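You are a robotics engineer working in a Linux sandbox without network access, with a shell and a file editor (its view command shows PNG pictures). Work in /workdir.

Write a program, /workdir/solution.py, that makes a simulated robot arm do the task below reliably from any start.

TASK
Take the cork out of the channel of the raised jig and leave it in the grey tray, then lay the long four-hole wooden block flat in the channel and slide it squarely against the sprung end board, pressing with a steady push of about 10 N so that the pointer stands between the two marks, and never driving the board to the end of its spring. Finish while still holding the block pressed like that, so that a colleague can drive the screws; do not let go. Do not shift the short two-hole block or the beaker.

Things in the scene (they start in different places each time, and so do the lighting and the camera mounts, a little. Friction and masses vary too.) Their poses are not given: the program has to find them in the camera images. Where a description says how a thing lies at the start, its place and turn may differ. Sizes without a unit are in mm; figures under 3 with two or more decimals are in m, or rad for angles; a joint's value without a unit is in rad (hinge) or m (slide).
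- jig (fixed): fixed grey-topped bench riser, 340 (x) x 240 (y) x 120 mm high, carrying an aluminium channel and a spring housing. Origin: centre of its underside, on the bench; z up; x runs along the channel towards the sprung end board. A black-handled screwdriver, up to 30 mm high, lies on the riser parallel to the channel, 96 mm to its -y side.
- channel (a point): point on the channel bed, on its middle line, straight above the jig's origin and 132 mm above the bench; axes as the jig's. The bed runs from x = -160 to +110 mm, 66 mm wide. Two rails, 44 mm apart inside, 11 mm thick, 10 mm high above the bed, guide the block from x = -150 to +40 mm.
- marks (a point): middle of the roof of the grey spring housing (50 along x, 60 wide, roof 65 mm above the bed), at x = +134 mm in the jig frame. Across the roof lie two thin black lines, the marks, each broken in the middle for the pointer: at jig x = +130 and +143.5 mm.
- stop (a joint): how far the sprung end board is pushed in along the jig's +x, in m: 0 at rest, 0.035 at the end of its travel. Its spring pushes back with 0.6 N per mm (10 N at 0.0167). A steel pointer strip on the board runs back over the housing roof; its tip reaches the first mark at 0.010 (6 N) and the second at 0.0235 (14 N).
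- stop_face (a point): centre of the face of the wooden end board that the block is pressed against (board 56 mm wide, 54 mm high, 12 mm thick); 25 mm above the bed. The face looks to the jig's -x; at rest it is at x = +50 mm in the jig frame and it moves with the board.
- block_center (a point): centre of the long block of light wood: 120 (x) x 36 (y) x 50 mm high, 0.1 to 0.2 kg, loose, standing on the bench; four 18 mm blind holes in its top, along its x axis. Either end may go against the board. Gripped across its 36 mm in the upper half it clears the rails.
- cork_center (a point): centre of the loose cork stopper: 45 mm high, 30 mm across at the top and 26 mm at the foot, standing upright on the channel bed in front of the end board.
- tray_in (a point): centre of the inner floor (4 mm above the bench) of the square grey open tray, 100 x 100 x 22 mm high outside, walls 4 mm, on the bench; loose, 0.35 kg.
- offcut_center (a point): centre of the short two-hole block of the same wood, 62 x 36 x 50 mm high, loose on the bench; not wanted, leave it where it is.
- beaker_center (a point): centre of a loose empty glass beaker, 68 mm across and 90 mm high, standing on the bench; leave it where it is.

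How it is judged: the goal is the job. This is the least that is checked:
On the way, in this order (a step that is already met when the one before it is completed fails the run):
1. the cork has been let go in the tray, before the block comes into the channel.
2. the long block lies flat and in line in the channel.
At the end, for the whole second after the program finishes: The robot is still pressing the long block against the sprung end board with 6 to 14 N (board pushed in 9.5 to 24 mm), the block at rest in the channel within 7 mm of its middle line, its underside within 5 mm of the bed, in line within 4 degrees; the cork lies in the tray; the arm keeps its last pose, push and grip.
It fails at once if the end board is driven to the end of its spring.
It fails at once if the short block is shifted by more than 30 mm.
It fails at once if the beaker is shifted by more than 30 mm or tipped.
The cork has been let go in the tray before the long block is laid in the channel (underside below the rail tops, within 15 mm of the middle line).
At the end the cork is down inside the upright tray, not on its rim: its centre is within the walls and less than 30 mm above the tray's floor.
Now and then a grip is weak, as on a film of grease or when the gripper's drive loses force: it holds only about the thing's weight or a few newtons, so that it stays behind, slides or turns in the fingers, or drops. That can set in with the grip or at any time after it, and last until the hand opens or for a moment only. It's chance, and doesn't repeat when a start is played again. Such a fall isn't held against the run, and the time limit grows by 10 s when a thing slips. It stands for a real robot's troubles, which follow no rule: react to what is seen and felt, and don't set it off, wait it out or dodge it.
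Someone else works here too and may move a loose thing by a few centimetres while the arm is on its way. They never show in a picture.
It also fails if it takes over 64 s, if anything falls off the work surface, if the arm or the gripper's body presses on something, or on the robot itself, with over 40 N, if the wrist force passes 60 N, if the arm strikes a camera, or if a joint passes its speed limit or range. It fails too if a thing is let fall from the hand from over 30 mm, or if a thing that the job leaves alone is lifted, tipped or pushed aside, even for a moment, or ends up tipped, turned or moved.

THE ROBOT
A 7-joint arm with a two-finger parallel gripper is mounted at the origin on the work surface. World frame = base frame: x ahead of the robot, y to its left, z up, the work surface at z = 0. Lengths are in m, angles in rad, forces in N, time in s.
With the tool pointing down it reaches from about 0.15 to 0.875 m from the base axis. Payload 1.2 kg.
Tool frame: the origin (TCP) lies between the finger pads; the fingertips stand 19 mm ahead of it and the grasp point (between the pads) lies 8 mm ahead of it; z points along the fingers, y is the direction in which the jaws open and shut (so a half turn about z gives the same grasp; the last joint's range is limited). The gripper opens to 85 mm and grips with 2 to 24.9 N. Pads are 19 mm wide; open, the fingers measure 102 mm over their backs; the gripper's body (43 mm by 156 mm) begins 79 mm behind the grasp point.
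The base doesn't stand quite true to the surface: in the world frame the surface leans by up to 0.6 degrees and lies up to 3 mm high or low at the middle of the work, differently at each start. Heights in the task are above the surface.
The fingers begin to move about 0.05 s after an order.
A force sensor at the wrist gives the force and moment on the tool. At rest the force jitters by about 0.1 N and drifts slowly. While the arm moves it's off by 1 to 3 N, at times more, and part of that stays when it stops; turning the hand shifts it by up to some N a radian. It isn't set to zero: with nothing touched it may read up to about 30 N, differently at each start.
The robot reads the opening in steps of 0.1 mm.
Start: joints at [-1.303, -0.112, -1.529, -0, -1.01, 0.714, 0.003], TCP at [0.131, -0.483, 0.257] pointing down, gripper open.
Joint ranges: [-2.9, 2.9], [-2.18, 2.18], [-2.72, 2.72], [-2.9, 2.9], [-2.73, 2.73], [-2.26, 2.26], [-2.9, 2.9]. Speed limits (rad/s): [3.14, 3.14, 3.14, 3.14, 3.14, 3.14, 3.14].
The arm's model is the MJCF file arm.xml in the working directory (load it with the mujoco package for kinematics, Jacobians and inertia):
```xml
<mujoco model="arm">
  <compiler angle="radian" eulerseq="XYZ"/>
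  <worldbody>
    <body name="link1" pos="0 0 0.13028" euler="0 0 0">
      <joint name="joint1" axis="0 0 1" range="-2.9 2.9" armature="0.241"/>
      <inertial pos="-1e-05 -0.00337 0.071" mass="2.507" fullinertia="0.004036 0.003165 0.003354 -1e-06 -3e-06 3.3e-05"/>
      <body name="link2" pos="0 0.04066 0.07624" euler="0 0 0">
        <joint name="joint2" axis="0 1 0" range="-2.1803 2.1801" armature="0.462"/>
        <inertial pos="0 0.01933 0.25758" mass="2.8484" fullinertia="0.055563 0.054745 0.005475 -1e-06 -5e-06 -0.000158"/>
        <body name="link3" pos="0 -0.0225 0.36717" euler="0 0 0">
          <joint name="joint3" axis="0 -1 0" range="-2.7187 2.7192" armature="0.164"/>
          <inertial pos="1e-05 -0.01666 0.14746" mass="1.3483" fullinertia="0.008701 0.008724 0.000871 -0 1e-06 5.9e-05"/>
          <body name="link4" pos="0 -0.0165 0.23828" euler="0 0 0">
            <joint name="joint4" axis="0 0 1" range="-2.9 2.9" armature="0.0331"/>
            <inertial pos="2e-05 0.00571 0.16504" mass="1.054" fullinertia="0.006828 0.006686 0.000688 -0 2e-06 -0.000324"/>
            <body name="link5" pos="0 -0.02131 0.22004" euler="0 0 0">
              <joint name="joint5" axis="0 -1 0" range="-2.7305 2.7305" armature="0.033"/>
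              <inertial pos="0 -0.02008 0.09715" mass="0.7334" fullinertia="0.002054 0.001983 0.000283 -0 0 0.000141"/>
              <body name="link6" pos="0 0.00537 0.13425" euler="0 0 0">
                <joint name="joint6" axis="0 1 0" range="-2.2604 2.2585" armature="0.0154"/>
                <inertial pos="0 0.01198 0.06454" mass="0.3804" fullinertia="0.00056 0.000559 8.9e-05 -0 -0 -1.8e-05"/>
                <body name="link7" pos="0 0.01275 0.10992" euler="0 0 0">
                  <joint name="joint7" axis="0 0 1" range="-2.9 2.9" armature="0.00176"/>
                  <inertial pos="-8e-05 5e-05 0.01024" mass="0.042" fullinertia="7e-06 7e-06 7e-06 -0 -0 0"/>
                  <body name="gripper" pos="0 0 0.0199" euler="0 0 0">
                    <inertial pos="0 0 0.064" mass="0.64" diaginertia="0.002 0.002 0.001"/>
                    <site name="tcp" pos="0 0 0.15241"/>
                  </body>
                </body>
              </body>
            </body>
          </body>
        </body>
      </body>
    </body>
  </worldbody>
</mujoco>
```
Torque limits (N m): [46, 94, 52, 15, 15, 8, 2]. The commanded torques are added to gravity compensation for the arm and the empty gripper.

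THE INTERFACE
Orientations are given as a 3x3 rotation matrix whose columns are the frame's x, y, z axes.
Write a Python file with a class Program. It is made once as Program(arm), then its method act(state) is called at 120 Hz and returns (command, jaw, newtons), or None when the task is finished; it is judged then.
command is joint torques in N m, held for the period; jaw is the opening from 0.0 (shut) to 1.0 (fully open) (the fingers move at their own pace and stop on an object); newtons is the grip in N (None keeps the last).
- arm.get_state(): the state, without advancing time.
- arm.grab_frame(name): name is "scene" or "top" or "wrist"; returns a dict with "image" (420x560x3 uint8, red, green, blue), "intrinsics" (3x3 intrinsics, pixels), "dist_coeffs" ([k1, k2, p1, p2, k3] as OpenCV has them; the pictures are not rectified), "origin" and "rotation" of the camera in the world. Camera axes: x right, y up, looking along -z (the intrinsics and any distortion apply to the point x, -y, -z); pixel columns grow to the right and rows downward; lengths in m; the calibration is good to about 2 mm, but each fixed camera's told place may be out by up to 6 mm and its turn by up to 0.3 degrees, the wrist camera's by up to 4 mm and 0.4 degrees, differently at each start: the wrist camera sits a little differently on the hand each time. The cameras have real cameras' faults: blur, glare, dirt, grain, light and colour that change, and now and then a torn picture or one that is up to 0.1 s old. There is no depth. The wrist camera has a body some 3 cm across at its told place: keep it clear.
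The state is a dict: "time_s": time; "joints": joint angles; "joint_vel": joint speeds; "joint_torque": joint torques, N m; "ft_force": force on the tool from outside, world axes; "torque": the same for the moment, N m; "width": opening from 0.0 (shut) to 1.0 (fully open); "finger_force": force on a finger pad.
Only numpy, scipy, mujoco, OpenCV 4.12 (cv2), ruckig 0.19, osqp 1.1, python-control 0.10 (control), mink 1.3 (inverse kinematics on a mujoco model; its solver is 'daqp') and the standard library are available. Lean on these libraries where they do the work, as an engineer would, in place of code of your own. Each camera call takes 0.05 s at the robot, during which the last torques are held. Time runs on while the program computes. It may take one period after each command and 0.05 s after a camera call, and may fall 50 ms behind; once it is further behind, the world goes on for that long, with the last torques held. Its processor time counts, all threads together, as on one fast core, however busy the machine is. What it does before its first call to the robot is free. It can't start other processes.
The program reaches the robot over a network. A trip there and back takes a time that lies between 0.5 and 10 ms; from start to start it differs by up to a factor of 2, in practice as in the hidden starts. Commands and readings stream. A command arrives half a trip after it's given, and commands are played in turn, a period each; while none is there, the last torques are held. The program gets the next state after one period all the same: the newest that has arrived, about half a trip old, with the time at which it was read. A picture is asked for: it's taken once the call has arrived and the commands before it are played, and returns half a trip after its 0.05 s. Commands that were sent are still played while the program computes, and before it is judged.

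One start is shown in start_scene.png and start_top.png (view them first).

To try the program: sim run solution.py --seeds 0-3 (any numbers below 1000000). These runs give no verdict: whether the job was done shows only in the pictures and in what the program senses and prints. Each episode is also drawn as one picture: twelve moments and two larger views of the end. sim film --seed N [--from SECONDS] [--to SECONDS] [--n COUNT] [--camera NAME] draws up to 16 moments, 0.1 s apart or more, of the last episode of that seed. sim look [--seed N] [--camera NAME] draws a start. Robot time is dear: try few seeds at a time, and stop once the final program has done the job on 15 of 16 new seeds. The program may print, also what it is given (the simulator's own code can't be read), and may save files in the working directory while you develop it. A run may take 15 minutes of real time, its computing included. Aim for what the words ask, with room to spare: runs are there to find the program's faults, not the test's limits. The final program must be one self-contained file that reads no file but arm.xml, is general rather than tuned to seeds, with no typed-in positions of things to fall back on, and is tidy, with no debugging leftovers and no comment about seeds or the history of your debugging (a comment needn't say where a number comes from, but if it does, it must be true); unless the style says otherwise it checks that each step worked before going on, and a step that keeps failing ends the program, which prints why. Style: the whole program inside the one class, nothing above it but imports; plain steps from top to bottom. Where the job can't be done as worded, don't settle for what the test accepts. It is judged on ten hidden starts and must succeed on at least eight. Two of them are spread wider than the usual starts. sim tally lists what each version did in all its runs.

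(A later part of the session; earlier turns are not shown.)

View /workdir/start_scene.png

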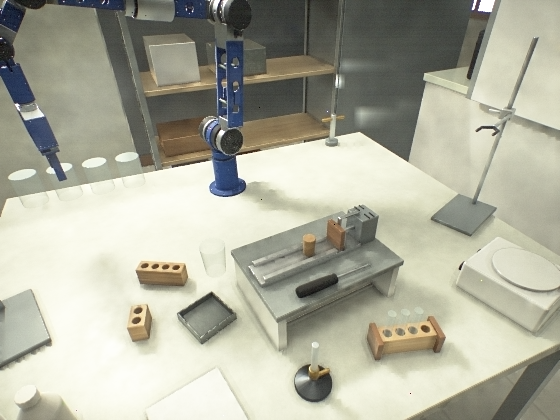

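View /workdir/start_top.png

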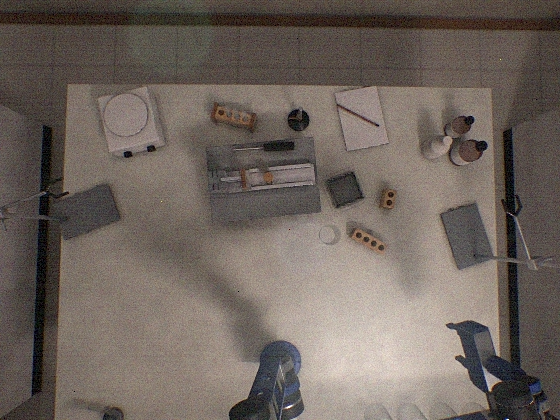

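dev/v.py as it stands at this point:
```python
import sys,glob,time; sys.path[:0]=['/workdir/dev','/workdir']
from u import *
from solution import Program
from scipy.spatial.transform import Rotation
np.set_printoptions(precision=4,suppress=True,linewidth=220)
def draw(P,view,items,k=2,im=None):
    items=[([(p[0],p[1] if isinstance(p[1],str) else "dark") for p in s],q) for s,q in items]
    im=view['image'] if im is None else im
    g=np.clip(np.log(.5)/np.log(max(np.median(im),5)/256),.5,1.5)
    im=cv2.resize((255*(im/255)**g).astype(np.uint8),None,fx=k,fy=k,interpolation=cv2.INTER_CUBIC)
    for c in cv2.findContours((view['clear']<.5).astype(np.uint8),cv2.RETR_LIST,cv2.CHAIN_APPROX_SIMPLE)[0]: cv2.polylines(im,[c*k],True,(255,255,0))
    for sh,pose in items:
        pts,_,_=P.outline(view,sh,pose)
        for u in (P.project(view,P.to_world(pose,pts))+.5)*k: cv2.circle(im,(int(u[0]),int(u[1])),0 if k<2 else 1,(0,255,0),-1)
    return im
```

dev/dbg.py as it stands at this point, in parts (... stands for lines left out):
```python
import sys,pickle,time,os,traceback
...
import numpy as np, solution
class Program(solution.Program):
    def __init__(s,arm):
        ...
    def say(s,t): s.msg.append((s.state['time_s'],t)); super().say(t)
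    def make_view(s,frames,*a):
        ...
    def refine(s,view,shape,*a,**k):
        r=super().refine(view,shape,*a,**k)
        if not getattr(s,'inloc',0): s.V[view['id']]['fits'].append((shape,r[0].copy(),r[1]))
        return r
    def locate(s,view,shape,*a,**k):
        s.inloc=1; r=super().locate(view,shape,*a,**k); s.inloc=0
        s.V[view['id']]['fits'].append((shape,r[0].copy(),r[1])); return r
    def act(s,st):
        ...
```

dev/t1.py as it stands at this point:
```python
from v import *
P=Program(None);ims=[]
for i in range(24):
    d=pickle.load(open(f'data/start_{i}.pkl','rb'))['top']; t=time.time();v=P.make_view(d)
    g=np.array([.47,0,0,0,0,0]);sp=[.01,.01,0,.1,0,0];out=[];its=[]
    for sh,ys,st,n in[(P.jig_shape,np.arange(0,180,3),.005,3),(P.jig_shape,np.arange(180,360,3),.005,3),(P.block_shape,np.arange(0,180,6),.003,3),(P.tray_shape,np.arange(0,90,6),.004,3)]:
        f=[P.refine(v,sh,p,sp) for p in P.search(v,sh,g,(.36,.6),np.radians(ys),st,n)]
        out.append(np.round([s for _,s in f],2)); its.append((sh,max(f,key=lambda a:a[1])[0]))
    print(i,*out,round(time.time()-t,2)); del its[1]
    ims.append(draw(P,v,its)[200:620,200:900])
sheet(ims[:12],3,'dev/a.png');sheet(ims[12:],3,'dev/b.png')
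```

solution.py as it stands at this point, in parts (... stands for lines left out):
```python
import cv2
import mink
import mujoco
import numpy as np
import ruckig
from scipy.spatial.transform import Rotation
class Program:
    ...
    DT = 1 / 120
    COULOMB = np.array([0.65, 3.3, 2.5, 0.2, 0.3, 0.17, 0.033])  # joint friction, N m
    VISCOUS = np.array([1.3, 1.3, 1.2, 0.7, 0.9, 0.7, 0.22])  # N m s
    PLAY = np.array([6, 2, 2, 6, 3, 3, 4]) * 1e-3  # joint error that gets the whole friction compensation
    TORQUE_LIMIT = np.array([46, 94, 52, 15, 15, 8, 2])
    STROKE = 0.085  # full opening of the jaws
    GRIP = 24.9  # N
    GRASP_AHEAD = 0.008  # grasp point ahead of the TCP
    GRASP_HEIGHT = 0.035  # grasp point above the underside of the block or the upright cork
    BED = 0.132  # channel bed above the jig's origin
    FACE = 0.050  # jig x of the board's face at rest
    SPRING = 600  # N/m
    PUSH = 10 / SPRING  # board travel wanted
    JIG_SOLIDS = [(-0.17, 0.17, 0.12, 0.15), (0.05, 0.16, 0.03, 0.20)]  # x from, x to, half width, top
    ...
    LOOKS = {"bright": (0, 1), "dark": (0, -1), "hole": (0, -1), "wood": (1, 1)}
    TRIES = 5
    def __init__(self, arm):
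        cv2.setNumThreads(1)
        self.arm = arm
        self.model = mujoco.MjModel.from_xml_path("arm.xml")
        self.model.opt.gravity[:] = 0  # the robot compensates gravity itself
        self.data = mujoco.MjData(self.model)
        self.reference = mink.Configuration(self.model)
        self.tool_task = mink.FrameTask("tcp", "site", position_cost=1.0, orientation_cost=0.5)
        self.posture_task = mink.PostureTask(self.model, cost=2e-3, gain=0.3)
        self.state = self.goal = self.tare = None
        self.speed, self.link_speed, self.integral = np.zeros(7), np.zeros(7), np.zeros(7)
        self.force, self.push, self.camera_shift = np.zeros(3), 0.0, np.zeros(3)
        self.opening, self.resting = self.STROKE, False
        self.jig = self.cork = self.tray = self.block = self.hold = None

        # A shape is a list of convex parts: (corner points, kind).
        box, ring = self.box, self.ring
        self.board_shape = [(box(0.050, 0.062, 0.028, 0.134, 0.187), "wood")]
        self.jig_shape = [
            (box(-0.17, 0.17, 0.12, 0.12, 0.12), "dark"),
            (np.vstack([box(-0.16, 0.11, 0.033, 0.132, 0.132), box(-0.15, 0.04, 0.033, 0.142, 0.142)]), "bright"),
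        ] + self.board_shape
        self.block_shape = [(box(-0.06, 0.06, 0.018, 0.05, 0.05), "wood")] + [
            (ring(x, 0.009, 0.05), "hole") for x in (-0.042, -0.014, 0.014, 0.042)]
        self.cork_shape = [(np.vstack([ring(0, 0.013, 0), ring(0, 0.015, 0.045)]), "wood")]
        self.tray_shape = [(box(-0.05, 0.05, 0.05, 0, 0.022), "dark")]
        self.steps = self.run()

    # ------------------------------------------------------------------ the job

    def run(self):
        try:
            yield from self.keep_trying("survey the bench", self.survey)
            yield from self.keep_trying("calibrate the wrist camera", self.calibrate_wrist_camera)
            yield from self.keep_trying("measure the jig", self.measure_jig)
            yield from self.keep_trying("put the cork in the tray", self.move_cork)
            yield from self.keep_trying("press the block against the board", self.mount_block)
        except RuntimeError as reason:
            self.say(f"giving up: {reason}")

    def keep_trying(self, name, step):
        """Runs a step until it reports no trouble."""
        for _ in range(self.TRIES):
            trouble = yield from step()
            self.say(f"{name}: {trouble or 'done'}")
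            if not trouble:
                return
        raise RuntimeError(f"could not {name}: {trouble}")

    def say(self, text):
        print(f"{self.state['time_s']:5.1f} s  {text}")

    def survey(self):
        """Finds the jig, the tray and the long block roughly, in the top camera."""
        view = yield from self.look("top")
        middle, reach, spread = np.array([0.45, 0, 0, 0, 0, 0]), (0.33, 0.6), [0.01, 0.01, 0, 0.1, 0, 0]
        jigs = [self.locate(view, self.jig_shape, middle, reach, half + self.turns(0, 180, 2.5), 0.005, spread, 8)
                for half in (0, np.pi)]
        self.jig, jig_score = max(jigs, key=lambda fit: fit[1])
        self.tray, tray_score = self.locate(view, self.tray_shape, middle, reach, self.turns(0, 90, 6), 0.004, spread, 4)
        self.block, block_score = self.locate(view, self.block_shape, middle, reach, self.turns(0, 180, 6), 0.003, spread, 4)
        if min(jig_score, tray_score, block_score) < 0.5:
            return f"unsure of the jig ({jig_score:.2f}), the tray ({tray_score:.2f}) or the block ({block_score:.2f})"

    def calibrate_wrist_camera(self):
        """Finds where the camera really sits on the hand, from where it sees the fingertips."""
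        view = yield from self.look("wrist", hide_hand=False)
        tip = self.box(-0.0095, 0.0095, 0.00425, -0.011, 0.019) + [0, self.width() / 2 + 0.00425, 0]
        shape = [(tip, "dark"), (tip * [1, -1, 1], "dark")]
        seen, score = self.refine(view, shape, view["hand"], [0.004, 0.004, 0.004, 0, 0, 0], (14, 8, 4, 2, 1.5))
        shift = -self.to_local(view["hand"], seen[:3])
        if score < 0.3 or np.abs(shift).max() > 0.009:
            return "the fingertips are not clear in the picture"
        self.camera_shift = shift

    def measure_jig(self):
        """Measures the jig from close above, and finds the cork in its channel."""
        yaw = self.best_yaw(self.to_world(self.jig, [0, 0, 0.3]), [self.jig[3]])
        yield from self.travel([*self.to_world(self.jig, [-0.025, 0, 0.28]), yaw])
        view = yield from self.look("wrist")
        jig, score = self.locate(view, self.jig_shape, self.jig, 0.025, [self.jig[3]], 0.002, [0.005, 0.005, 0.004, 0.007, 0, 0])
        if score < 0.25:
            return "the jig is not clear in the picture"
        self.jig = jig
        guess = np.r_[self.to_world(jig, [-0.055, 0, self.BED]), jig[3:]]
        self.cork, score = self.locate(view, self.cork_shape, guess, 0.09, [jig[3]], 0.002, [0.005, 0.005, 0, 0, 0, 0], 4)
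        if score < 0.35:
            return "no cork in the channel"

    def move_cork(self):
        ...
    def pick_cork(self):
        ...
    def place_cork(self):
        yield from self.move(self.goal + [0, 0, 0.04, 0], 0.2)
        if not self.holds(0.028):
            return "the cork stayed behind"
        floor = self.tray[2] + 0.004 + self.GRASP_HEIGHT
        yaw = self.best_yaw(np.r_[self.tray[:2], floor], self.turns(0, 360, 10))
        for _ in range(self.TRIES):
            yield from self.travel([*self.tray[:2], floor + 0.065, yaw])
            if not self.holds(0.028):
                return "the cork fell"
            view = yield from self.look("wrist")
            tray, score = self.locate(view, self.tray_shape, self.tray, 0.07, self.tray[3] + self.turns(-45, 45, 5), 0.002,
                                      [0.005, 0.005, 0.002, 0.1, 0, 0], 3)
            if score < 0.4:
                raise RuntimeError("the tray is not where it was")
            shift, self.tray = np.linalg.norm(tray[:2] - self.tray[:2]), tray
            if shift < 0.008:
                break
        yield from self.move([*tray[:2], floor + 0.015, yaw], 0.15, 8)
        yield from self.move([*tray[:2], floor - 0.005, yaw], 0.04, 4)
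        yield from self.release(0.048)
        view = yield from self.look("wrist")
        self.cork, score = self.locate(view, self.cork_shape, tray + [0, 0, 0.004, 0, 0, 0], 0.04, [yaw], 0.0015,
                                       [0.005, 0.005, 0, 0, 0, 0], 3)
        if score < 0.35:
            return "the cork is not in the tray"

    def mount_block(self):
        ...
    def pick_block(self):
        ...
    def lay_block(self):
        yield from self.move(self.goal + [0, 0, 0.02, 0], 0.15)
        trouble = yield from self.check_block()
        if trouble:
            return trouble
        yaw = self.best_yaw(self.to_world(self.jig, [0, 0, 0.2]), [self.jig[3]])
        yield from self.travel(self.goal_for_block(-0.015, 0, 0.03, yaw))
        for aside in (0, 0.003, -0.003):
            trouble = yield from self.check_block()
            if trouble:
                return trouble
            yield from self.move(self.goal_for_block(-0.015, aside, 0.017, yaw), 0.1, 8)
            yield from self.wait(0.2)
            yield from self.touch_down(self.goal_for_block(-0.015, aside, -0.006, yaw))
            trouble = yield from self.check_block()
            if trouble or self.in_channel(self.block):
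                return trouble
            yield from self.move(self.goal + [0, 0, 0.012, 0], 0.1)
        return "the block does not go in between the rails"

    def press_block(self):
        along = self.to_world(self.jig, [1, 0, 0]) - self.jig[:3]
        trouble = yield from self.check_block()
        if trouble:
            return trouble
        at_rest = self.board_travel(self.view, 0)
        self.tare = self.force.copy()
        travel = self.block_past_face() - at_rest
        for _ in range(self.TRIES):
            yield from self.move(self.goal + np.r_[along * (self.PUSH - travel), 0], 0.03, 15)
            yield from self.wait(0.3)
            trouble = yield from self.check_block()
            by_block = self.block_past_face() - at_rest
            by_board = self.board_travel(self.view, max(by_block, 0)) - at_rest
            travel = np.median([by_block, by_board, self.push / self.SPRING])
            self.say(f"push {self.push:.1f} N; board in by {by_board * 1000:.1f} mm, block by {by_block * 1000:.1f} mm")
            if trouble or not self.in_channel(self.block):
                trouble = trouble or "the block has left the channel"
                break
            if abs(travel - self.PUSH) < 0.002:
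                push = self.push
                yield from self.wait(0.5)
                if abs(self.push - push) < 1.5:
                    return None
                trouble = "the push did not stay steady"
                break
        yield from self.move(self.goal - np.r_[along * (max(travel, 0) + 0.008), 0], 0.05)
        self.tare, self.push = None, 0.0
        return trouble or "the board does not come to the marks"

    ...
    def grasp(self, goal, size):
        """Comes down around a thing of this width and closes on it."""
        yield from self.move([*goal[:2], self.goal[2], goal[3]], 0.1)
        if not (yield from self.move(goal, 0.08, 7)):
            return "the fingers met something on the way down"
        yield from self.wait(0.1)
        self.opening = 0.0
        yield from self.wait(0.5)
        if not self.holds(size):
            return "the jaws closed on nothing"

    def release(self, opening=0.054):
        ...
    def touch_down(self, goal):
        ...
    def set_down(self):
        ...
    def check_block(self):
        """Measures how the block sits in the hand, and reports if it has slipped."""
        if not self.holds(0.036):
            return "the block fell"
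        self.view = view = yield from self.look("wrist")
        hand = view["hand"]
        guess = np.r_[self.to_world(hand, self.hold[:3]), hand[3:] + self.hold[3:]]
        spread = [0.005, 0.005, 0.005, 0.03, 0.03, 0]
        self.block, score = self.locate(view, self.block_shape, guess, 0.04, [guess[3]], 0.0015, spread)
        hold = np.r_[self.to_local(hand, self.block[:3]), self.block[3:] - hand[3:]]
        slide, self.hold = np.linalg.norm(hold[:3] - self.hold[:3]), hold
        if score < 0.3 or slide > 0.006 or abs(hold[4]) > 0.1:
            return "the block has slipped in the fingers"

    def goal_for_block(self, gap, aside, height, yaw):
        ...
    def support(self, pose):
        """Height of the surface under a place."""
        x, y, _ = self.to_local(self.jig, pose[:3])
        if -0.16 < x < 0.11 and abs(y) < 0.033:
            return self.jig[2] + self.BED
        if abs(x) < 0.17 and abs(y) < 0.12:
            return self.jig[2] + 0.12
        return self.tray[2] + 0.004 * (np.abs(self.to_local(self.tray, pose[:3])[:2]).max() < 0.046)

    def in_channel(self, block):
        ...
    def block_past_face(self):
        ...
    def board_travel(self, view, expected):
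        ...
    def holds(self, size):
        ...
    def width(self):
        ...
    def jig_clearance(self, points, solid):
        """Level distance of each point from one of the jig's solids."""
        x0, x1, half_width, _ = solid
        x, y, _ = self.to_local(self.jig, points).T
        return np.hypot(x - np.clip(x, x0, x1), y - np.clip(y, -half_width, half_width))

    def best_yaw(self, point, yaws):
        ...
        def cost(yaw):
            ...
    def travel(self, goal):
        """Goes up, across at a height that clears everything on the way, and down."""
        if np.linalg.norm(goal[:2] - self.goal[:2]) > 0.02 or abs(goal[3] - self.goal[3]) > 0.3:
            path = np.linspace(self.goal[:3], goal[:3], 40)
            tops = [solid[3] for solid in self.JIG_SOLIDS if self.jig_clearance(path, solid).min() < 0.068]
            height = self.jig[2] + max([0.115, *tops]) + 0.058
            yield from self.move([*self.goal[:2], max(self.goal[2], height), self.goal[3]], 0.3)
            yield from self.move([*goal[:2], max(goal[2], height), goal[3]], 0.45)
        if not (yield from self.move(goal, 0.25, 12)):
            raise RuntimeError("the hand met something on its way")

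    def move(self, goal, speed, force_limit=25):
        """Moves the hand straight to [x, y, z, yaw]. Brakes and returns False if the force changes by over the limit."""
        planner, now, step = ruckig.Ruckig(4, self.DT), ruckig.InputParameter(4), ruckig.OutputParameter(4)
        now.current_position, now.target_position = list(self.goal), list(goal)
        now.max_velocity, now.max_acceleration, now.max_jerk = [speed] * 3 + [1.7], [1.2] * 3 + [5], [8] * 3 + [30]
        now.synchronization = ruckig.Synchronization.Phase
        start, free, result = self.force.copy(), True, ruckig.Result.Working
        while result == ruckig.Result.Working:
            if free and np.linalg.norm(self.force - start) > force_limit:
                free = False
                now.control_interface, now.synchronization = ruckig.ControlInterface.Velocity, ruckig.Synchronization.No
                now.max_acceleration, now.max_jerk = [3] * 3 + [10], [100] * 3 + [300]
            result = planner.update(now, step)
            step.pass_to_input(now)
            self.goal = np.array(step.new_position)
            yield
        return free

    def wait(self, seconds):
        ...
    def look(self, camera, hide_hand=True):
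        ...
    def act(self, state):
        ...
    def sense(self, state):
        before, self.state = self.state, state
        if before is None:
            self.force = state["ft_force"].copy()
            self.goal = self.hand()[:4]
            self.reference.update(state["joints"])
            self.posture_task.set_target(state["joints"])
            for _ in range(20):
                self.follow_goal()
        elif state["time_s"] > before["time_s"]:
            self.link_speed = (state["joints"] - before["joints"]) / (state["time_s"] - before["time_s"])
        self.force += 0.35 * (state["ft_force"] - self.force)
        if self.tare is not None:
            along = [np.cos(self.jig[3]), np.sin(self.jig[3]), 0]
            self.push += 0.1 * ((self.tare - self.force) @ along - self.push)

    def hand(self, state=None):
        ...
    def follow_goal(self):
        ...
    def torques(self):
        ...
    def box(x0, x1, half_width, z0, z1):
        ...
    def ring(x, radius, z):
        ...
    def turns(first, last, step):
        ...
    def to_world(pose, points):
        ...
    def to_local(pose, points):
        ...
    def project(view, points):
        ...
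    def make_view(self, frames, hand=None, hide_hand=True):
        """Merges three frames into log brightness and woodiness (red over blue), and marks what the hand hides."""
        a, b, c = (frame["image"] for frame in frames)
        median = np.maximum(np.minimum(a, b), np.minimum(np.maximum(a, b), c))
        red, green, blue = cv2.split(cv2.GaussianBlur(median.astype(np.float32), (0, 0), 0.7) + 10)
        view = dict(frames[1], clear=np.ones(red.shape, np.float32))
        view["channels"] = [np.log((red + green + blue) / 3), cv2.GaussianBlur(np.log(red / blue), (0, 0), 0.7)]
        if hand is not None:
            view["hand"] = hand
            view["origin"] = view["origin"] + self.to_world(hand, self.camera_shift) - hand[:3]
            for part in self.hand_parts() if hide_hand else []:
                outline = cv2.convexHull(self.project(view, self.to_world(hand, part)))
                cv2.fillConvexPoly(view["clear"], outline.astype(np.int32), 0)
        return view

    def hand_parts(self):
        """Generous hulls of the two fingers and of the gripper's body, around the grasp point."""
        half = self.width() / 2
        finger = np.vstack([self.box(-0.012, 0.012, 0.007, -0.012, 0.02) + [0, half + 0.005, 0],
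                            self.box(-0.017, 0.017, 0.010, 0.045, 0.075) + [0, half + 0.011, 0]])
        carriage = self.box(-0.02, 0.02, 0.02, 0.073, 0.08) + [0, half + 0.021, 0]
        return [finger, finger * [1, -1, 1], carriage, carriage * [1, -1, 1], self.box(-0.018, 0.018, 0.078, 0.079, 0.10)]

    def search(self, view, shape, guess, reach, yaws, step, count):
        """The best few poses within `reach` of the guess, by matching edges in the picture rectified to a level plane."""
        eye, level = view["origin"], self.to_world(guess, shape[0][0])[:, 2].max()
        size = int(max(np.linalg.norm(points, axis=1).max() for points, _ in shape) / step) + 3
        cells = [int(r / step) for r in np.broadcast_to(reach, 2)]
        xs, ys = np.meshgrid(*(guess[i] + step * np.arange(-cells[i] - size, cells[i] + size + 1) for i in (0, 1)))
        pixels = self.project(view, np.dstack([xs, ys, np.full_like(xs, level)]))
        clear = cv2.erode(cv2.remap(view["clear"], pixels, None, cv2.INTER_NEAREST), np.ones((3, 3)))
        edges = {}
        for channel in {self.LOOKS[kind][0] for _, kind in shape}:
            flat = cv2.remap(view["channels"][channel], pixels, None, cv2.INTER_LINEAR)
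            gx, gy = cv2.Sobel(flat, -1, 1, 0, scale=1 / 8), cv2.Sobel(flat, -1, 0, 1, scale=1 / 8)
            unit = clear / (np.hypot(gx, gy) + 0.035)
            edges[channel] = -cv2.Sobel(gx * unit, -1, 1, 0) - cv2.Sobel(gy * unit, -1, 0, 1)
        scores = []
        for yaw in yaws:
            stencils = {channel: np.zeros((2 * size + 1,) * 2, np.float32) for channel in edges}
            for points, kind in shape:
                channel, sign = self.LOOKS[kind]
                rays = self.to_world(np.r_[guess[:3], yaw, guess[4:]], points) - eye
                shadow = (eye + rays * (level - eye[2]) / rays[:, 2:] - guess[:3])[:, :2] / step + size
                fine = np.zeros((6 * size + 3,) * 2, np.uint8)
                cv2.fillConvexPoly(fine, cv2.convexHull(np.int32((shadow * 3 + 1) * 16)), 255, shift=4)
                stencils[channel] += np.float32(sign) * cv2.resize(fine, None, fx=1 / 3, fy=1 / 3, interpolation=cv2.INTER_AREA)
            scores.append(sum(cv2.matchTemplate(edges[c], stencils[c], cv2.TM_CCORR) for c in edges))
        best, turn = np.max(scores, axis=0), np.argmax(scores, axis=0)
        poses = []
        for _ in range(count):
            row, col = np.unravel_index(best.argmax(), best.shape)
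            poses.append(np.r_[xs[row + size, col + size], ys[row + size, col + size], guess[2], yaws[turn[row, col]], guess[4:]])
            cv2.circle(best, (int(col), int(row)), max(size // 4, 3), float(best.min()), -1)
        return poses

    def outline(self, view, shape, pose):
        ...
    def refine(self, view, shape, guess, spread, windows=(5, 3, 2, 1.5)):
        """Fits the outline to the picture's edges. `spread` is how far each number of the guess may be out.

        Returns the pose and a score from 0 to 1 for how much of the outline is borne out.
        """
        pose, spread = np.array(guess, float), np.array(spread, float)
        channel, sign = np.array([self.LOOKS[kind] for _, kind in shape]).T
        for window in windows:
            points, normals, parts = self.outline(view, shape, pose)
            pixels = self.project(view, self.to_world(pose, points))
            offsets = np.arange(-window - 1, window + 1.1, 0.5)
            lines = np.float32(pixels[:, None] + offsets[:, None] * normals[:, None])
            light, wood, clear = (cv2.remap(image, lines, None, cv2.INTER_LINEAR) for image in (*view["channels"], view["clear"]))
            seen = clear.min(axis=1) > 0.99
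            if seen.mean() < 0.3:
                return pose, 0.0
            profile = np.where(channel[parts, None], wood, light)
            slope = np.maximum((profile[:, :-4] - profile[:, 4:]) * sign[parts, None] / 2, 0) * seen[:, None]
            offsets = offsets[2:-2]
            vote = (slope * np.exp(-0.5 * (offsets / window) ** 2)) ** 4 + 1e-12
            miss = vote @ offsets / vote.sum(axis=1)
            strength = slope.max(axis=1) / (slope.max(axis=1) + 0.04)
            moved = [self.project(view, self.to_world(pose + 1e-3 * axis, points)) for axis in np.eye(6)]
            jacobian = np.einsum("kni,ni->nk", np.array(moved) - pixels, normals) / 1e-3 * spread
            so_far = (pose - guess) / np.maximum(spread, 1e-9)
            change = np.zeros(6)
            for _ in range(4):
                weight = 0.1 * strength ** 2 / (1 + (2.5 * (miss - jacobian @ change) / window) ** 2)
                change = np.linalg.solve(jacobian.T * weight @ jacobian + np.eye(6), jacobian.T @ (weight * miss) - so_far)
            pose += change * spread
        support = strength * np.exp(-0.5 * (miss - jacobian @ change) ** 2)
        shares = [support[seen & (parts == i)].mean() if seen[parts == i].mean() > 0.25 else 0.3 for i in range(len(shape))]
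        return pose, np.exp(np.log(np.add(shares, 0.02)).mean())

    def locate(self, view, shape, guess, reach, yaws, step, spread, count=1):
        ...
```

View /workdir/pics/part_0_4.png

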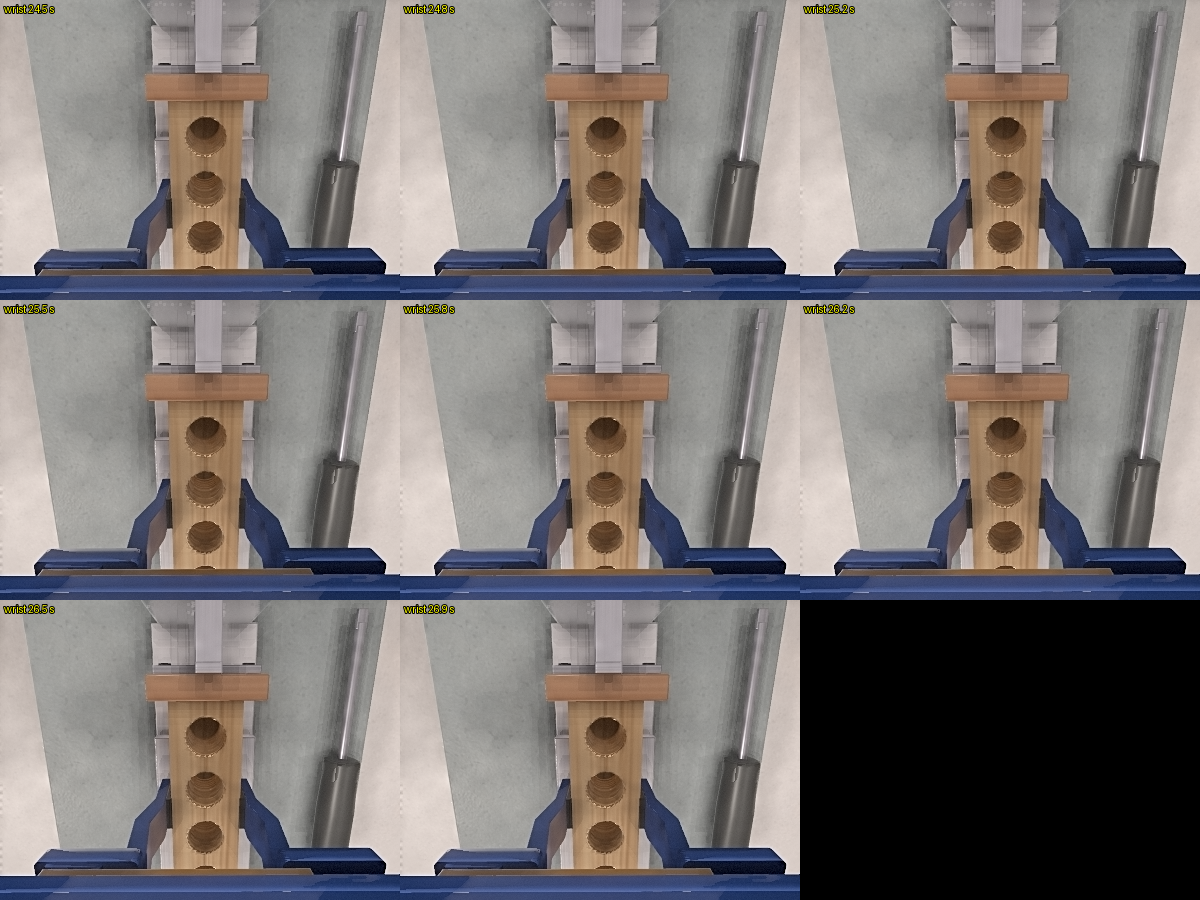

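```bash
cd /workdir; cat > dev/job.txt <<'E'
    # ------------------------------------------------------------------ the job

    def run(self):
        try:
            yield from self.keep_trying("survey the bench", self.survey)
            yield from self.keep_trying("calibrate the wrist camera", self.calibrate_wrist_camera)
            yield from self.keep_trying("measure the jig", self.measure_jig)
            yield from self.keep_trying("put the cork in the tray", self.move_cork)
            yield from self.keep_trying("press the block against the board", self.mount_block)
        except RuntimeError as reason:
            self.say(f"giving up: {reason}")

    def keep_trying(self, name, step):
        """Runs a step until it returns no trouble."""
        for _ in range(self.TRIES):
            trouble = yield from step()
            self.say(f"{name}: {trouble or 'done'}")
            if not trouble:
                return
        raise RuntimeError(f"could not {name}: {trouble}")

    def say(self, text):
        print(f"{self.state['time_s']:5.1f} s  {text}")

    def survey(self):
        """Finds the jig, the tray and the long block roughly, in the top camera."""
        view = yield from self.look("top")
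        self.home = self.goal.copy()
        middle, reach = np.r_[self.WORKSPACE[0], 0, 0, 0, 0], self.WORKSPACE[1]
        spread = [0.01, 0.01, 0, 0.1, 0, 0]
        jigs = [self.locate(view, "jig", middle, reach, self.turns(first, first + 180, 2.5), 0.005, spread, 8)
                for first in (0, 180)]
        self.jig, jig_score = max(jigs, key=lambda fit: fit[1])
        self.tray, tray_score = self.locate(view, "tray", middle, reach, self.turns(0, 90, 6), 0.004, spread, 4)
        self.block, block_score = self.locate(view, "block", middle, reach, self.turns(0, 180, 6), 0.003, spread, 3)
        if jig_score < 0.4 or min(tray_score, block_score) < 0.55:
            return f"unsure of the jig ({jig_score:.2f}), the tray ({tray_score:.2f}) or the block ({block_score:.2f})"

    def calibrate_wrist_camera(self):
        """Finds where the camera really sits on the hand, from where it sees the fingertips."""
        view = yield from self.look("wrist", hide_hand=False)
        seen, score = self.refine(view, "fingertips", view["hand"], [0.004, 0.004, 0.004, 0, 0, 0], (14, 8, 4, 2, 1.5))
        shift = -self.to_local(view["hand"], seen[:3])
        if score < 0.3 or np.abs(shift).max() > 0.009:
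            yield from self.move(self.goal + [0.03, 0, 0.02, 0], 0.2)
            return "the fingertips are not clear in the picture"
        self.camera_shift = shift

    def measure_jig(self):
        """Measures the jig from close above, and finds the cork in its channel."""
        yield from self.travel([*self.to_world(self.jig, [-0.025, 0, 0.28]), self.wrist_yaw(self.jig, self.jig[3])])
        view = yield from self.look("wrist")
        jig, score = self.locate(view, "jig", self.jig, 0.025, [self.jig[3]], 0.002, [0.005, 0.005, 0.004, 0.007, 0, 0])
        if score < 0.25:
            return "the jig is not clear in the picture"
        self.jig = jig
        self.cork_lie, self.cork = self.spot(view, ["cork"], self.to_world(jig, [-0.055, 0, self.BED]), 0.09, 0.002)
        if self.cork is None:
            return "no cork in the channel"

    def move_cork(self):
        trouble = yield from self.pick_cork()
        if not trouble and not self.in_tray(self.cork):
            trouble = yield from self.place_cork()
        return trouble

    def pick_cork(self):
        """Grips and lifts the cork, standing or lying, unless it has fallen into the tray."""
        self.opening = 0.058
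        for _ in range(self.TRIES):
            grasp, size = self.cork_grasp()
            self.opening = size + 0.028
            yield from self.travel(grasp + [0, 0, 0.042, 0])
            view = yield from self.look("wrist")
            before = self.cork
            self.cork_lie, self.cork = self.spot(view, self.CORKS, before, 0.06, 0.0015)
            if self.cork is None:
                self.cork_lie, self.cork = yield from self.find(self.CORKS, before)
            if self.in_tray(self.cork):
                return None
            if np.abs((self.cork_grasp()[0] - grasp) * [1, 1, 1, 0.03]).max() < 0.005:
                break
        grasp, size = self.cork_grasp()
        self.cork_drop = grasp[2] - self.cork[2]
        trouble = (yield from self.grip(grasp, size)) or (yield from self.lift())
        if trouble:
            yield from self.set_down(grasp[2])
        return trouble

    def place_cork(self):
        """Stands the held cork in the middle of the tray, lets go, and looks that it is there."""
        for _ in range(self.TRIES):
            floor = np.r_[self.tray[:2], self.tray[2] + 0.004 + max(self.cork_drop, 0.03)]
            yaw = self.clear_yaw(floor, self.jig[3] + self.turns(0, 360, 10))
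            yield from self.travel([*floor + [0, 0, 0.07], yaw])
            if not self.holding():
                self.cork_lie, self.cork = yield from self.find(self.CORKS, self.last_held)
                return None if self.in_tray(self.cork) else "the cork fell"
            view = yield from self.look("wrist")
            _, self.tray = self.spot(view, ["tray"], np.r_[floor[:2], self.tray[2]], 0.07, 0.002)
            if self.tray is None:
                _, self.tray = yield from self.find(["tray"], floor)
            if np.linalg.norm(self.tray[:2] - floor[:2]) < 0.01:
                break
        yield from self.move([*self.tray[:2], floor[2] + 0.015, yaw], 0.12, 8)
        yield from self.move([*self.tray[:2], floor[2] - 0.005, yaw], 0.04, 4)
        yield from self.release(self.held + 0.018)
        view = yield from self.look("wrist")
        _, tray = self.spot(view, ["tray"], self.tray, 0.05, 0.002)
        self.tray = self.tray if tray is None else tray
        self.cork_lie, self.cork = self.spot(view, self.CORKS, self.tray + [0, 0, 0.004, 0, 0, 0], 0.05, 0.0015)
        if self.cork is None:
            self.cork_lie, self.cork = yield from self.find(self.CORKS, self.tray)
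        if not self.in_tray(self.cork):
            return "the cork is not in the tray"

    def mount_block(self):
        trouble = yield from self.pick_block()
        if not trouble and not self.in_channel(self.block):
            trouble = yield from self.lay_block()
        if not trouble:
            trouble = yield from self.press_block()
        if trouble:
            yield from self.set_down(self.support(self.goal) + self.GRASP_HEIGHT)
        return trouble

    def pick_block(self):
        """Looks at the block from above until it is seen between the open jaws, and grips its middle."""
        self.opening = 0.054
        self.block[2], self.block[4:] = self.support(self.block), 0
        for _ in range(self.TRIES):
            grasp = self.block_grasp()
            close = np.linalg.norm(grasp[:2] - self.goal[:2]) < 0.05
            yield from self.travel(grasp + [0, 0, 0.045 if close else 0.10, 0])
            view = yield from self.look("wrist")
            _, self.block = self.spot(view, ["block"], self.block, 0.07, 0.002)
            if self.block is None:
                _, self.block = yield from self.find(["block"], grasp)
            elif close and np.abs((self.block_grasp() - grasp) * [1, 1, 0, 0.06]).max() < 0.004:
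                break
        self.hold = np.array([0, 0, -self.GRASP_HEIGHT, 0, 0, 0])
        return (yield from self.grip(self.block_grasp(), 0.036))

    def lay_block(self):
        """Carries the block over the channel and lowers it between the rails, short of the board."""
        trouble = yield from self.lift()
        if trouble:
            return trouble
        if not (yield from self.see_block_in_hand()) and not self.regripped:
            self.regripped = True
            return "the block has slipped in the fingers"
        yield from self.travel(self.goal_for_block(0.03, 0, 0.04))
        if not self.holding():
            self.opening, self.held = 0.054, None
            _, self.block = yield from self.find(["block"], self.last_held)
            return "the block fell"
        for aside in (0, 0.003, -0.003):
            if not (yield from self.see_block_in_hand()):
                yield from self.move(self.goal_for_block(0.04, 0, 0.04), 0.1, 8)
                self.block = np.r_[self.goal, 0, 0]
                return "the block has slipped in the fingers"
            yield from self.move(self.goal_for_block(0.018, aside, 0.018), 0.1, 8)
            yield from self.wait(0.2)
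            yield from self.touch_down(self.goal_for_block(0.018, aside, -0.006), 6)
            if (yield from self.see_block_in_hand()) and self.in_channel(self.block):
                return None
            yield from self.move(self.goal + [0, 0, 0.012, 0], 0.1)
        return "the block does not go in between the rails"

    def press_block(self):
        """Slides the block against the board until board, block and force sensor agree on the wanted push."""
        if not (yield from self.see_block_in_hand()):
            return "the block has slipped in the fingers"
        if abs(self.block_past_face() + 0.018) > 0.008:
            start = self.goal_for_block(0.018, 0, 0)
            yield from self.move([*start[:2], self.goal[2] + 0.001, start[3]], 0.06, 10)
            if not (yield from self.see_block_in_hand()):
                return "the block has slipped in the fingers"
        along = np.array([np.cos(self.jig[3]), np.sin(self.jig[3]), 0, 0])
        at_rest, start = self.board_travel(0), self.goal.copy()
        travel, self.tare = self.block_past_face() - at_rest, self.force.copy()
        trouble = "the board does not come to the marks"
        for _ in range(self.TRIES):
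            yield from self.move(self.goal + along * (self.PUSH - travel), 0.03, 15, watch_grip=True)
            yield from self.wait(0.2)
            if not (yield from self.see_block_in_hand()) or not self.firm() or not self.in_channel(self.block):
                trouble = "the block has slipped in the fingers"
                break
            by_block, by_board = self.block_past_face() - at_rest, self.board_travel(self.PUSH) - at_rest
            self.say(f"push {self.push:.1f} N, board in by {by_board * 1000:.1f} mm, block by {by_block * 1000:.1f} mm")
            travel = np.median([by_block, by_board, self.push / self.SPRING])
            if abs(by_block - travel) > 0.006:
                trouble = "the board does not follow the block"
                break
            if abs(travel - self.PUSH) < 0.0015:
                push = self.push
                yield from self.wait(0.4)
                if abs(self.push - push) < 1.5 and self.firm():
                    return None
                trouble = "the push did not stay steady"
                break
        yield from self.move(start + along * 0.01, 0.05)
        self.tare, self.push = None, 0.0
        self.block = np.r_[self.goal, 0, 0]
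        return trouble

    # ------------------------------------------------------------------ handling

    def grip(self, goal, size):
        """Comes down around a thing of this width and closes on it."""
        yield from self.move([*goal[:2], self.goal[2], goal[3]], 0.1)
        if not (yield from self.move(goal, 0.08, 7)):
            return "the fingers met something on the way down"
        yield from self.wait(0.1)
        self.opening, self.held = 0.0, size
        for _ in range(round(1 / self.DT)):
            if self.state["finger_force"] > 0.9 * self.GRIP:
                break
            yield
        yield from self.wait(0.1)
        if not self.holding():
            return "the jaws did not close on the thing"

    def lift(self):
        yield from self.move(self.goal + [0, 0, 0.045, 0], 0.1, watch_grip=True)
        if not self.firm():
            return "the grip gave way"

    def touch_down(self, goal, force):
        """Lowers gently until the held thing is borne, then takes the arm's push off it."""
        if not (yield from self.move(goal, 0.03, force)):
            yield from self.move([*self.goal[:2], self.hand()[2], self.goal[3]], 0.05)

    def set_down(self, height):
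        """Lets go, but only after lowering whatever is in the jaws to the height where it is borne."""
        if self.opening == 0 and self.width() > 0.015:
            if self.goal[2] > height + 0.02:
                yield from self.move([*self.goal[:2], height + 0.015, self.goal[3]], 0.07, 8)
            yield from self.touch_down([*self.goal[:2], height - 0.004, self.goal[3]], 8)
        if self.opening == 0:
            yield from self.release(max(self.width(), self.held) + 0.018)
        else:
            yield from self.move(self.goal + [0, 0, 0.03, 0], 0.2)

    def release(self, opening):
        self.opening, self.held = opening, None
        yield from self.wait(0.35)
        yield from self.move(self.goal + [0, 0, 0.045, 0], 0.2)

    def width(self):
        return self.state["width"] * self.STROKE

    def holding(self):
        return self.held is not None and abs(self.width() - self.held) < 0.005

    def firm(self):
        return self.holding() and self.state["finger_force"] > 0.7 * self.GRIP

    def cork_grasp(self):
        """The hand's goal for gripping the cork, and the width that the jaws will meet."""
        x, y, z, yaw = self.cork[:4]
        between_rails = self.support(self.cork) > self.jig[2] + 0.13
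        if self.cork_lie == "cork":
            z += self.GRASP_HEIGHT
            yaws = self.jig[3] + self.turns(0, 360, 360 if between_rails else 15)
        else:
            z += 0.025 if between_rails else 0.018
            yaws = yaw + self.turns(0, 360, 180)
            if self.room([x, y, z], yaw) < 0.005:
                yaws = yaw + self.turns(0, 360, 90)
        turn = self.clear_yaw([x, y, z], yaws)
        endwise = self.cork_lie != "cork" and abs(np.sin(turn - yaw)) > 0.5
        return np.array([x, y, z, turn]), 0.045 if endwise else 0.028

    def block_grasp(self):
        point = self.block[:3] + [0, 0, self.GRASP_HEIGHT]
        return np.r_[point, self.clear_yaw(point, self.block[3] + self.turns(0, 360, 180))]

    def goal_for_block(self, gap, aside, height):
        """The hand's goal that puts the held block in line over the channel, its end `gap` short of the board."""
        place = self.to_world(self.jig, [self.FACE - 0.06 - gap, aside, self.BED + height])
        yaw = self.wrist_yaw(place, self.jig[3] - self.hold[3])
        return np.r_[self.to_world(np.r_[place, yaw, 0, 0], -self.hold[:3]), yaw]

    # ------------------------------------------------------------------ where things are

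    def spot(self, view, shapes, near, reach, step, levels=None):
        """Which of these shapes is seen resting within `reach` of a place, and its pose; None, None if there is none."""
        best, best_score = (None, None), 0.45
        for level in levels or [near[2]]:
            for shape in shapes:
                for pose in self.search(view, shape, np.r_[near[:2], level, 0, 0, 0], reach, self.turns(*self.YAWS[shape]), step, 3):
                    pose, score = self.refine(view, shape, pose, [0.005, 0.005, 0.002, 0.1 * (shape != "cork"), 0, 0])
                    x, y, _ = self.to_local(self.jig, pose[:3])
                    is_board = 0.04 < x < 0.075 and abs(y) < 0.033
                    if score > best_score and abs(self.support(pose) - level) < 0.02 and not is_board:
                        best, best_score = (shape, pose), score
        return best

    def find(self, shapes, near):
        """Looks for a lost thing: from high above where it was, then with the arm out of the top camera's way."""
        levels = [self.tray_level, self.jig[2] + 0.126]
        yield from self.travel([*near[:2], 0.36, self.wrist_yaw(near, self.goal[3])])
        view = yield from self.look("wrist")
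        shape, pose = self.spot(view, shapes, near, 0.22, 0.003, levels)
        if pose is None:
            yield from self.travel(self.home)
            view = yield from self.look("top")
            shape, pose = self.spot(view, shapes, self.WORKSPACE[0], self.WORKSPACE[1], 0.003, levels)
        if pose is None:
            raise RuntimeError(f"cannot see the {shapes[0]} lying anywhere in a way that it can be used")
        if shape != "tray":
            pose[2] = self.support(pose)
        return shape, pose

    def see_block_in_hand(self):
        """Measures the held block by its holes. False if it no longer sits as it was gripped."""
        if not self.holding():
            return False
        self.view = view = yield from self.look("wrist")
        hand = view["hand"]
        guess = np.r_[self.to_world(hand, [0, 0, -self.GRASP_HEIGHT]), hand[3:]]
        block, score = self.refine(view, "holes", guess, [0.004, 0.003, 0.003, 0.02, 0.02, 0], (14, 8, 4, 2, 2))
        if score < 0.5 or np.linalg.norm(block[:3] - guess[:3]) > 0.007:
            return False
        self.block, self.hold = block, np.r_[self.to_local(hand, block[:3]), block[3:] - hand[3:]]
        return True

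    def block_past_face(self):
        """How far the block's leading end is beyond the place where the board's face rests."""
        ends = self.to_world(self.block, [[-0.06, 0, 0.05], [0.06, 0, 0.05]])
        return self.to_local(self.jig, ends)[:, 0].max() - self.FACE

    def board_travel(self, expected):
        guess = np.r_[self.to_world(self.jig, [expected, 0, 0]), self.jig[3:]]
        board, _ = self.locate(self.view, "board", guess, 0.018, [guess[3]], 0.001, [0.005, 0.005, 0.003, 0, 0, 0])
        return self.to_local(self.jig, board[:3])[0]

    def support(self, place):
        """Height of the surface under a place."""
        x, y, _ = self.to_local(self.jig, place[:3])
        if -0.16 < x < 0.11 and abs(y) < 0.033:
            return self.jig[2] + self.BED
        if abs(x) < 0.17 and abs(y) < 0.12:
            return self.jig[2] + 0.12
        return self.tray_level

    def in_tray(self, cork):
        corners = self.to_local(self.tray, self.to_world(cork, self.shapes[self.cork_lie][0][0]))
        return np.abs(corners[:, :2]).max() < 0.05

    def in_channel(self, block):
        x, y, z = self.to_local(self.jig, block[:3])
        in_line = abs(np.sin(block[3] - self.jig[3])) < 0.08
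        return -0.16 < x < 0.03 and abs(y) < 0.007 and abs(z - self.BED) < 0.007 and in_line

    # ------------------------------------------------------------------ moving

    def jig_distance(self, points, solid):
        """Level distance of each point from one of the jig's solids."""
        x0, x1, half_width, _ = solid
        x, y, _ = self.to_local(self.jig, points).T
        return np.hypot(x - np.clip(x, x0, x1), y - np.clip(y, -half_width, half_width))

    def room(self, point, yaw):
        """Level gap between the jig and the hand with its camera, counted up to 35 mm."""
        camera = self.box(0.05, 0.09, 0.02, 0.12, 0.12)
        points = self.to_world(np.r_[point, yaw, 0, 0], np.vstack([*self.hand_parts(0.058), camera]))
        beside = [solid for solid in self.JIG_SOLIDS if self.jig_distance(np.array([point]), solid)[0] > 0]
        gaps = [self.jig_distance(points, solid)[points[:, 2] < self.jig[2] + solid[3] + 0.01] for solid in beside]
        return np.concatenate([*gaps, [0.035]]).min()

    @staticmethod
    def wrist_yaw(place, yaw):
        """The same direction, counted within half a turn of the arm's own bearing at this place."""
        bearing = np.arctan2(place[1], place[0])
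        return bearing + (yaw - bearing + np.pi) % (2 * np.pi) - np.pi

    def clear_yaw(self, point, yaws):
        """Of these turns of the hand, one that the wrist can make, clear of the jig and near the channel's direction."""
        bearing = np.arctan2(point[1], point[0])
        yaws = [yaw for yaw in self.wrist_yaw(point, yaws) if abs(yaw - bearing) < 2.6]
        if not yaws:
            raise RuntimeError("the wrist cannot turn far enough")
        return min(yaws, key=lambda yaw: abs(yaw - self.goal[3]) - 200 * self.room(point, yaw))

    def travel(self, goal):
        """Goes up, across at a height that clears the beaker and whatever of the jig is on the way, and down."""
        if np.linalg.norm(goal[:2] - self.goal[:2]) > 0.012 or abs(goal[3] - self.goal[3]) > 0.3:
            path = np.linspace(self.goal[:3], goal[:3], 40)
            tops = [solid[3] for solid in self.JIG_SOLIDS if self.jig_distance(path, solid).min() < 0.068]
            height = self.jig[2] + max([0.115, *tops]) + 0.058
            yield from self.move([*self.goal[:2], max(self.goal[2], height), self.goal[3]], 0.3)
            if not (yield from self.move([*goal[:2], max(goal[2], height), goal[3]], 0.45)):
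                raise RuntimeError("the hand met something on its way")
        if not (yield from self.move(goal, 0.2, 12)):
            yield from self.move(self.goal + [0, 0, 0.015, 0], 0.1)

    def move(self, goal, speed, force_limit=25, watch_grip=False):
        """Moves the hand straight to [x, y, z, yaw].

        Brakes and returns False if the force changes by more than the limit, or if a watched grip gives way.
        """
        planner, now, step = ruckig.Ruckig(4, self.DT), ruckig.InputParameter(4), ruckig.OutputParameter(4)
        now.current_position, now.target_position = list(self.goal), list(goal)
        now.max_velocity, now.max_acceleration, now.max_jerk = [speed] * 3 + [1.7], [1.2] * 3 + [5], [8] * 3 + [30]
        now.synchronization = ruckig.Synchronization.Phase
        start, free, result = self.force.copy(), True, ruckig.Result.Working
        while result == ruckig.Result.Working:
            if free and (np.linalg.norm(self.force - start) > force_limit or watch_grip and not self.firm()):
                free = False
                now.control_interface, now.synchronization = ruckig.ControlInterface.Velocity, ruckig.Synchronization.No
                now.max_acceleration, now.max_jerk = [3] * 3 + [10], [100] * 3 + [300]
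            result = planner.update(now, step)
            step.pass_to_input(now)
            self.goal = np.array(step.new_position)
            yield
        return free

E
python - <<'E'
s=open('solution.py').read()
a=s.index("    # ------------------------------------------------------------------ the job");b=s.index("    def wait(")
s=s[:a]+open('dev/job.txt').read().replace("self.tray_level","self.bench")+s[b:]
def R(a,b):
    global s
    assert s.count(a)==1,a
    s=s.replace(a,b)
a=s.index("        self.jig = self.cork");b=s.index("        self.steps =")
s=s[:a]+'''        self.home = self.held = self.last_held = self.view = None
        self.jig = self.tray = self.cork = self.cork_lie = self.cork_drop = self.block = self.hold = None
        self.bench, self.regripped = 0.0, False

        # A shape is a list of convex parts: (corner points, kind).
        box, ring = self.box, self.ring
        board = [(box(0.050, 0.062, 0.028, 0.134, 0.187), "wood")]
        channel = np.vstack([box(-0.16, 0.11, 0.033, 0.132, 0.132), box(-0.15, 0.04, 0.033, 0.142, 0.142)])
        holes = [(ring(x, 0.009, 0.05), "hole") for x in (-0.042, -0.014, 0.014, 0.042)]
        cork = np.vstack([ring(0, 0.013, 0), ring(0, 0.015, 0.045)])
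        tip = box(-0.0095, 0.0095, 0.00425, -0.011, 0.019) + [0, self.STROKE / 2 + 0.00425, 0]
        self.shapes = {
            "jig": [(box(-0.17, 0.17, 0.12, 0.12, 0.12), "dark"), (channel, "bright")] + board,
            "board": board,
            "block": [(box(-0.06, 0.06, 0.018, 0.05, 0.05), "wood")] + holes,
            "holes": holes,
            "cork": [(cork, "wood")],
            "lying cork": [(cork[:, ::-1] + [-0.0225, 0, 0.014], "wood")],
            "tray": [(box(-0.05, 0.05, 0.05, 0, 0.022), "dark")],
            "fingertips": [(tip, "dark"), (tip * [1, -1, 1], "dark")],
        }
'''+s[b:]
R("    TRIES = 5\n",'''    CORKS = ["cork", "lying cork"]
    YAWS = {"cork": (0, 1, 1), "lying cork": (0, 360, 15), "block": (0, 180, 5), "tray": (0, 90, 5)}  # searched, degrees
    WORKSPACE = (0.45, 0.0), (0.33, 0.6)  # middle and half size of the bench area within the arm's reach
    TRIES = 6
''')
R("        self.force += 0.35","        if self.holding():\n            self.last_held = self.goal.copy()\n        self.force += 0.35")
R("self.hand_parts() if","self.hand_parts(self.width()) if")
R("def hand_parts(self):","def hand_parts(self, opening):")
R("half = self.width() / 2\n        finger","half = opening / 2\n        finger")
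a=s.index("        eye, level = view");b=s.index("        cells =")
s=s[:a]+'''        shape = self.shapes[shape]
        eye, level = view["origin"], self.to_world(guess, shape[0][0])[:, 2].max()

        def shadow(points, yaw):
            rays = self.to_world(np.r_[guess[:3], yaw, guess[4:]], points) - eye
            return (eye + rays * (level - eye[2]) / rays[:, 2:] - guess[:3])[:, :2] / step

        shadows = [[shadow(points, yaw) for points, _ in shape] for yaw in yaws]
        size = int(max(np.abs(part).max() for parts in shadows for part in parts)) + 3
'''+s[b:]
R("        for yaw in yaws:\n            stencils","        for parts in shadows:\n            stencils")
R("            for points, kind in shape:\n","            for part, (_, kind) in zip(parts, shape):\n")
a=s.index("                rays = self.to_world(np.r_[guess[:3], yaw, guess[4:]], points) - eye\n                shadow =");b=s.index("                fine =")
s=s[:a]+s[b:]
R("(shadow * 3 + 1)","((part + size) * 3 + 1)")
R("        pose, spread = np.array(guess, float)","        shape, pose, spread = self.shapes[shape], np.array(guess, float)")
R("            if np.linalg.norm(self.tray[:2] - floor[:2]) < 0.01:","            self.bench = self.tray[2]\n            if np.linalg.norm(self.tray[:2] - floor[:2]) < 0.01:")
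open('solution.py','w').write(s)
d=open('dev/dbg.py').read()
d=d.replace("append((shape,","append((s.shapes[shape],").replace("    def act(","""    def spot(s,view,*a,**k):
        s.inloc=1; R=[]; f=s.refine
        def rec(*a): r=f(*a); R.append((s.shapes[a[1]],r[0].copy(),r[1])); return r
        s.refine=rec; r=super().spot(view,*a,**k); del s.refine; s.inloc=0
        R.sort(key=lambda x:-x[2]); s.V[view['id']]['fits']+=[x for x in R if r[1] is not None and (x[1]==r[1]).all()][:1] or R[:1]; return r
    def act(""")
open('dev/dbg.py','w').write(d)
E
cat > dev/t1.py <<'E'
from v import *
P=Program(None)
for i in range(24):
    d=pickle.load(open(f'data/start_{i}.pkl','rb'))['top']; t=time.time();v=P.make_view(d)
    g=np.array([.45,0,0,0,0,0]);sp=[.01,.01,0,.1,0,0];out=[]
    f=[P.refine(v,'jig',p,sp) for p in P.search(v,'jig',g,(.33,.6),P.turns(0,180,2.5),.005,8)]
    b=[P.refine(v,'block',p,sp) for p in P.search(v,'block',g,(.33,.6),P.turns(0,180,6),.003,3)]
    print(i,np.round([c for _,c in f],2),[(*p[:2].round(3).tolist(),round(float(c),2)) for p,c in b])
E
python dev/t1.py
```

```text
0 [0.6  0.35 0.21 0.17 0.22 0.24 0.16 0.15] [(0.56, -0.364, 0.85), (0.588, -0.371, 0.7), (0.534, -0.357, 0.66)]
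1 [0.75 0.3  0.21 0.2  0.14 0.27 0.16 0.19] [(0.428, -0.316, 0.86), (0.456, -0.322, 0.69), (0.401, -0.311, 0.63)]
2 [0.77 0.35 0.35 0.26 0.24 0.19 0.26 0.23] [(0.61, -0.31, 0.85), (0.584, -0.318, 0.74), (0.364, -0.328, 0.5)]
3 [0.21 0.2  0.65 0.2  0.3  0.19 0.18 0.22] [(0.365, -0.234, 0.88), (0.338, -0.229, 0.74), (0.393, -0.238, 0.62)]
4 [0.71 0.45 0.18 0.2  0.19 0.29 0.21 0.18] [(0.465, -0.379, 0.83), (0.437, -0.381, 0.53), (0.462, -0.368, 0.41)]
5 [0.68 0.28 0.19 0.27 0.19 0.19 0.17 0.15] [(0.58, -0.401, 0.87), (0.583, -0.373, 0.72), (0.576, -0.428, 0.67)]
6 [0.78 0.54 0.29 0.24 0.28 0.23 0.27 0.21] [(0.518, -0.261, 0.87), (0.541, -0.246, 0.71), (0.493, -0.275, 0.62)]
7 [0.7  0.28 0.22 0.22 0.16 0.2  0.19 0.16] [(0.496, -0.335, 0.85), (0.493, -0.309, 0.73), (0.5, -0.363, 0.53)]
8 [0.78 0.53 0.31 0.22 0.22 0.22 0.24 0.28] [(0.408, -0.31, 0.86), (0.393, -0.287, 0.71), (0.573, -0.352, 0.65)]
9 [0.67 0.48 0.28 0.26 0.21 0.2  0.23 0.28] [(0.497, -0.219, 0.86), (0.514, -0.241, 0.71), (0.48, -0.197, 0.68)]
10 [0.73 0.46 0.21 0.25 0.19 0.26 0.17 0.23] [(0.504, -0.376, 0.84), (0.673, -0.321, 0.43), (0.672, -0.349, 0.55)]
11 [0.66 0.19 0.22 0.21 0.24 0.19 0.17 0.19] [(0.376, -0.323, 0.81), (0.397, -0.305, 0.67), (0.354, -0.34, 0.39)]
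12 [0.71 0.28 0.34 0.23 0.42 0.18 0.19 0.2 ] [(0.608, -0.341, 0.83), (0.582, -0.335, 0.65), (0.636, -0.347, 0.47)]
13 [0.69 0.28 0.43 0.28 0.23 0.25 0.22 0.22] [(0.548, -0.456, 0.84), (0.419, -0.325, 0.61), (0.435, -0.303, 0.49)]
14 [0.71 0.24 0.21 0.19 0.22 0.14 0.19 0.18] [(0.309, -0.336, 0.86), (0.318, -0.31, 0.74), (0.299, -0.362, 0.45)]
15 [0.78 0.23 0.27 0.45 0.19 0.21 0.21 0.28] [(0.359, -0.324, 0.85), (0.36, -0.297, 0.78), (0.358, -0.352, 0.49)]
16 [0.68 0.36 0.21 0.19 0.25 0.32 0.22 0.19] [(0.619, -0.325, 0.84), (0.615, -0.298, 0.77), (0.622, -0.353, 0.49)]
17 [0.72 0.21 0.39 0.24 0.21 0.2  0.19 0.24] [(0.391, -0.208, 0.88), (0.412, -0.19, 0.68), (0.369, -0.225, 0.49)]
18 [0.71 0.5  0.25 0.29 0.24 0.31 0.26 0.22] [(0.476, -0.325, 0.87), (0.473, -0.298, 0.75), (0.479, -0.354, 0.44)]
19 [0.71 0.22 0.26 0.33 0.2  0.41 0.18 0.18] [(0.406, -0.195, 0.84), (0.601, -0.339, 0.41), (0.596, -0.366, 0.41)]
20 [0.75 0.23 0.28 0.2  0.17 0.26 0.22 0.17] [(0.627, -0.32, 0.86), (0.616, -0.296, 0.77), (0.64, -0.346, 0.45)]
21 [0.67 0.21 0.2  0.14 0.19 0.17 0.23 0.23] [(0.529, -0.465, 0.83), (0.513, -0.443, 0.76), (0.546, -0.488, 0.47)]
22 [0.71 0.22 0.22 0.3  0.17 0.17 0.11 0.25] [(0.45, -0.427, 0.83), (0.431, -0.447, 0.68), (0.687, 0.142, 0.59)]
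23 [0.29 0.72 0.16 0.23 0.3  0.47 0.23 0.3 ] [(0.504, -0.339, 0.83), (0.703, 0.134, 0.7), (0.486, -0.317, 0.74)]
```

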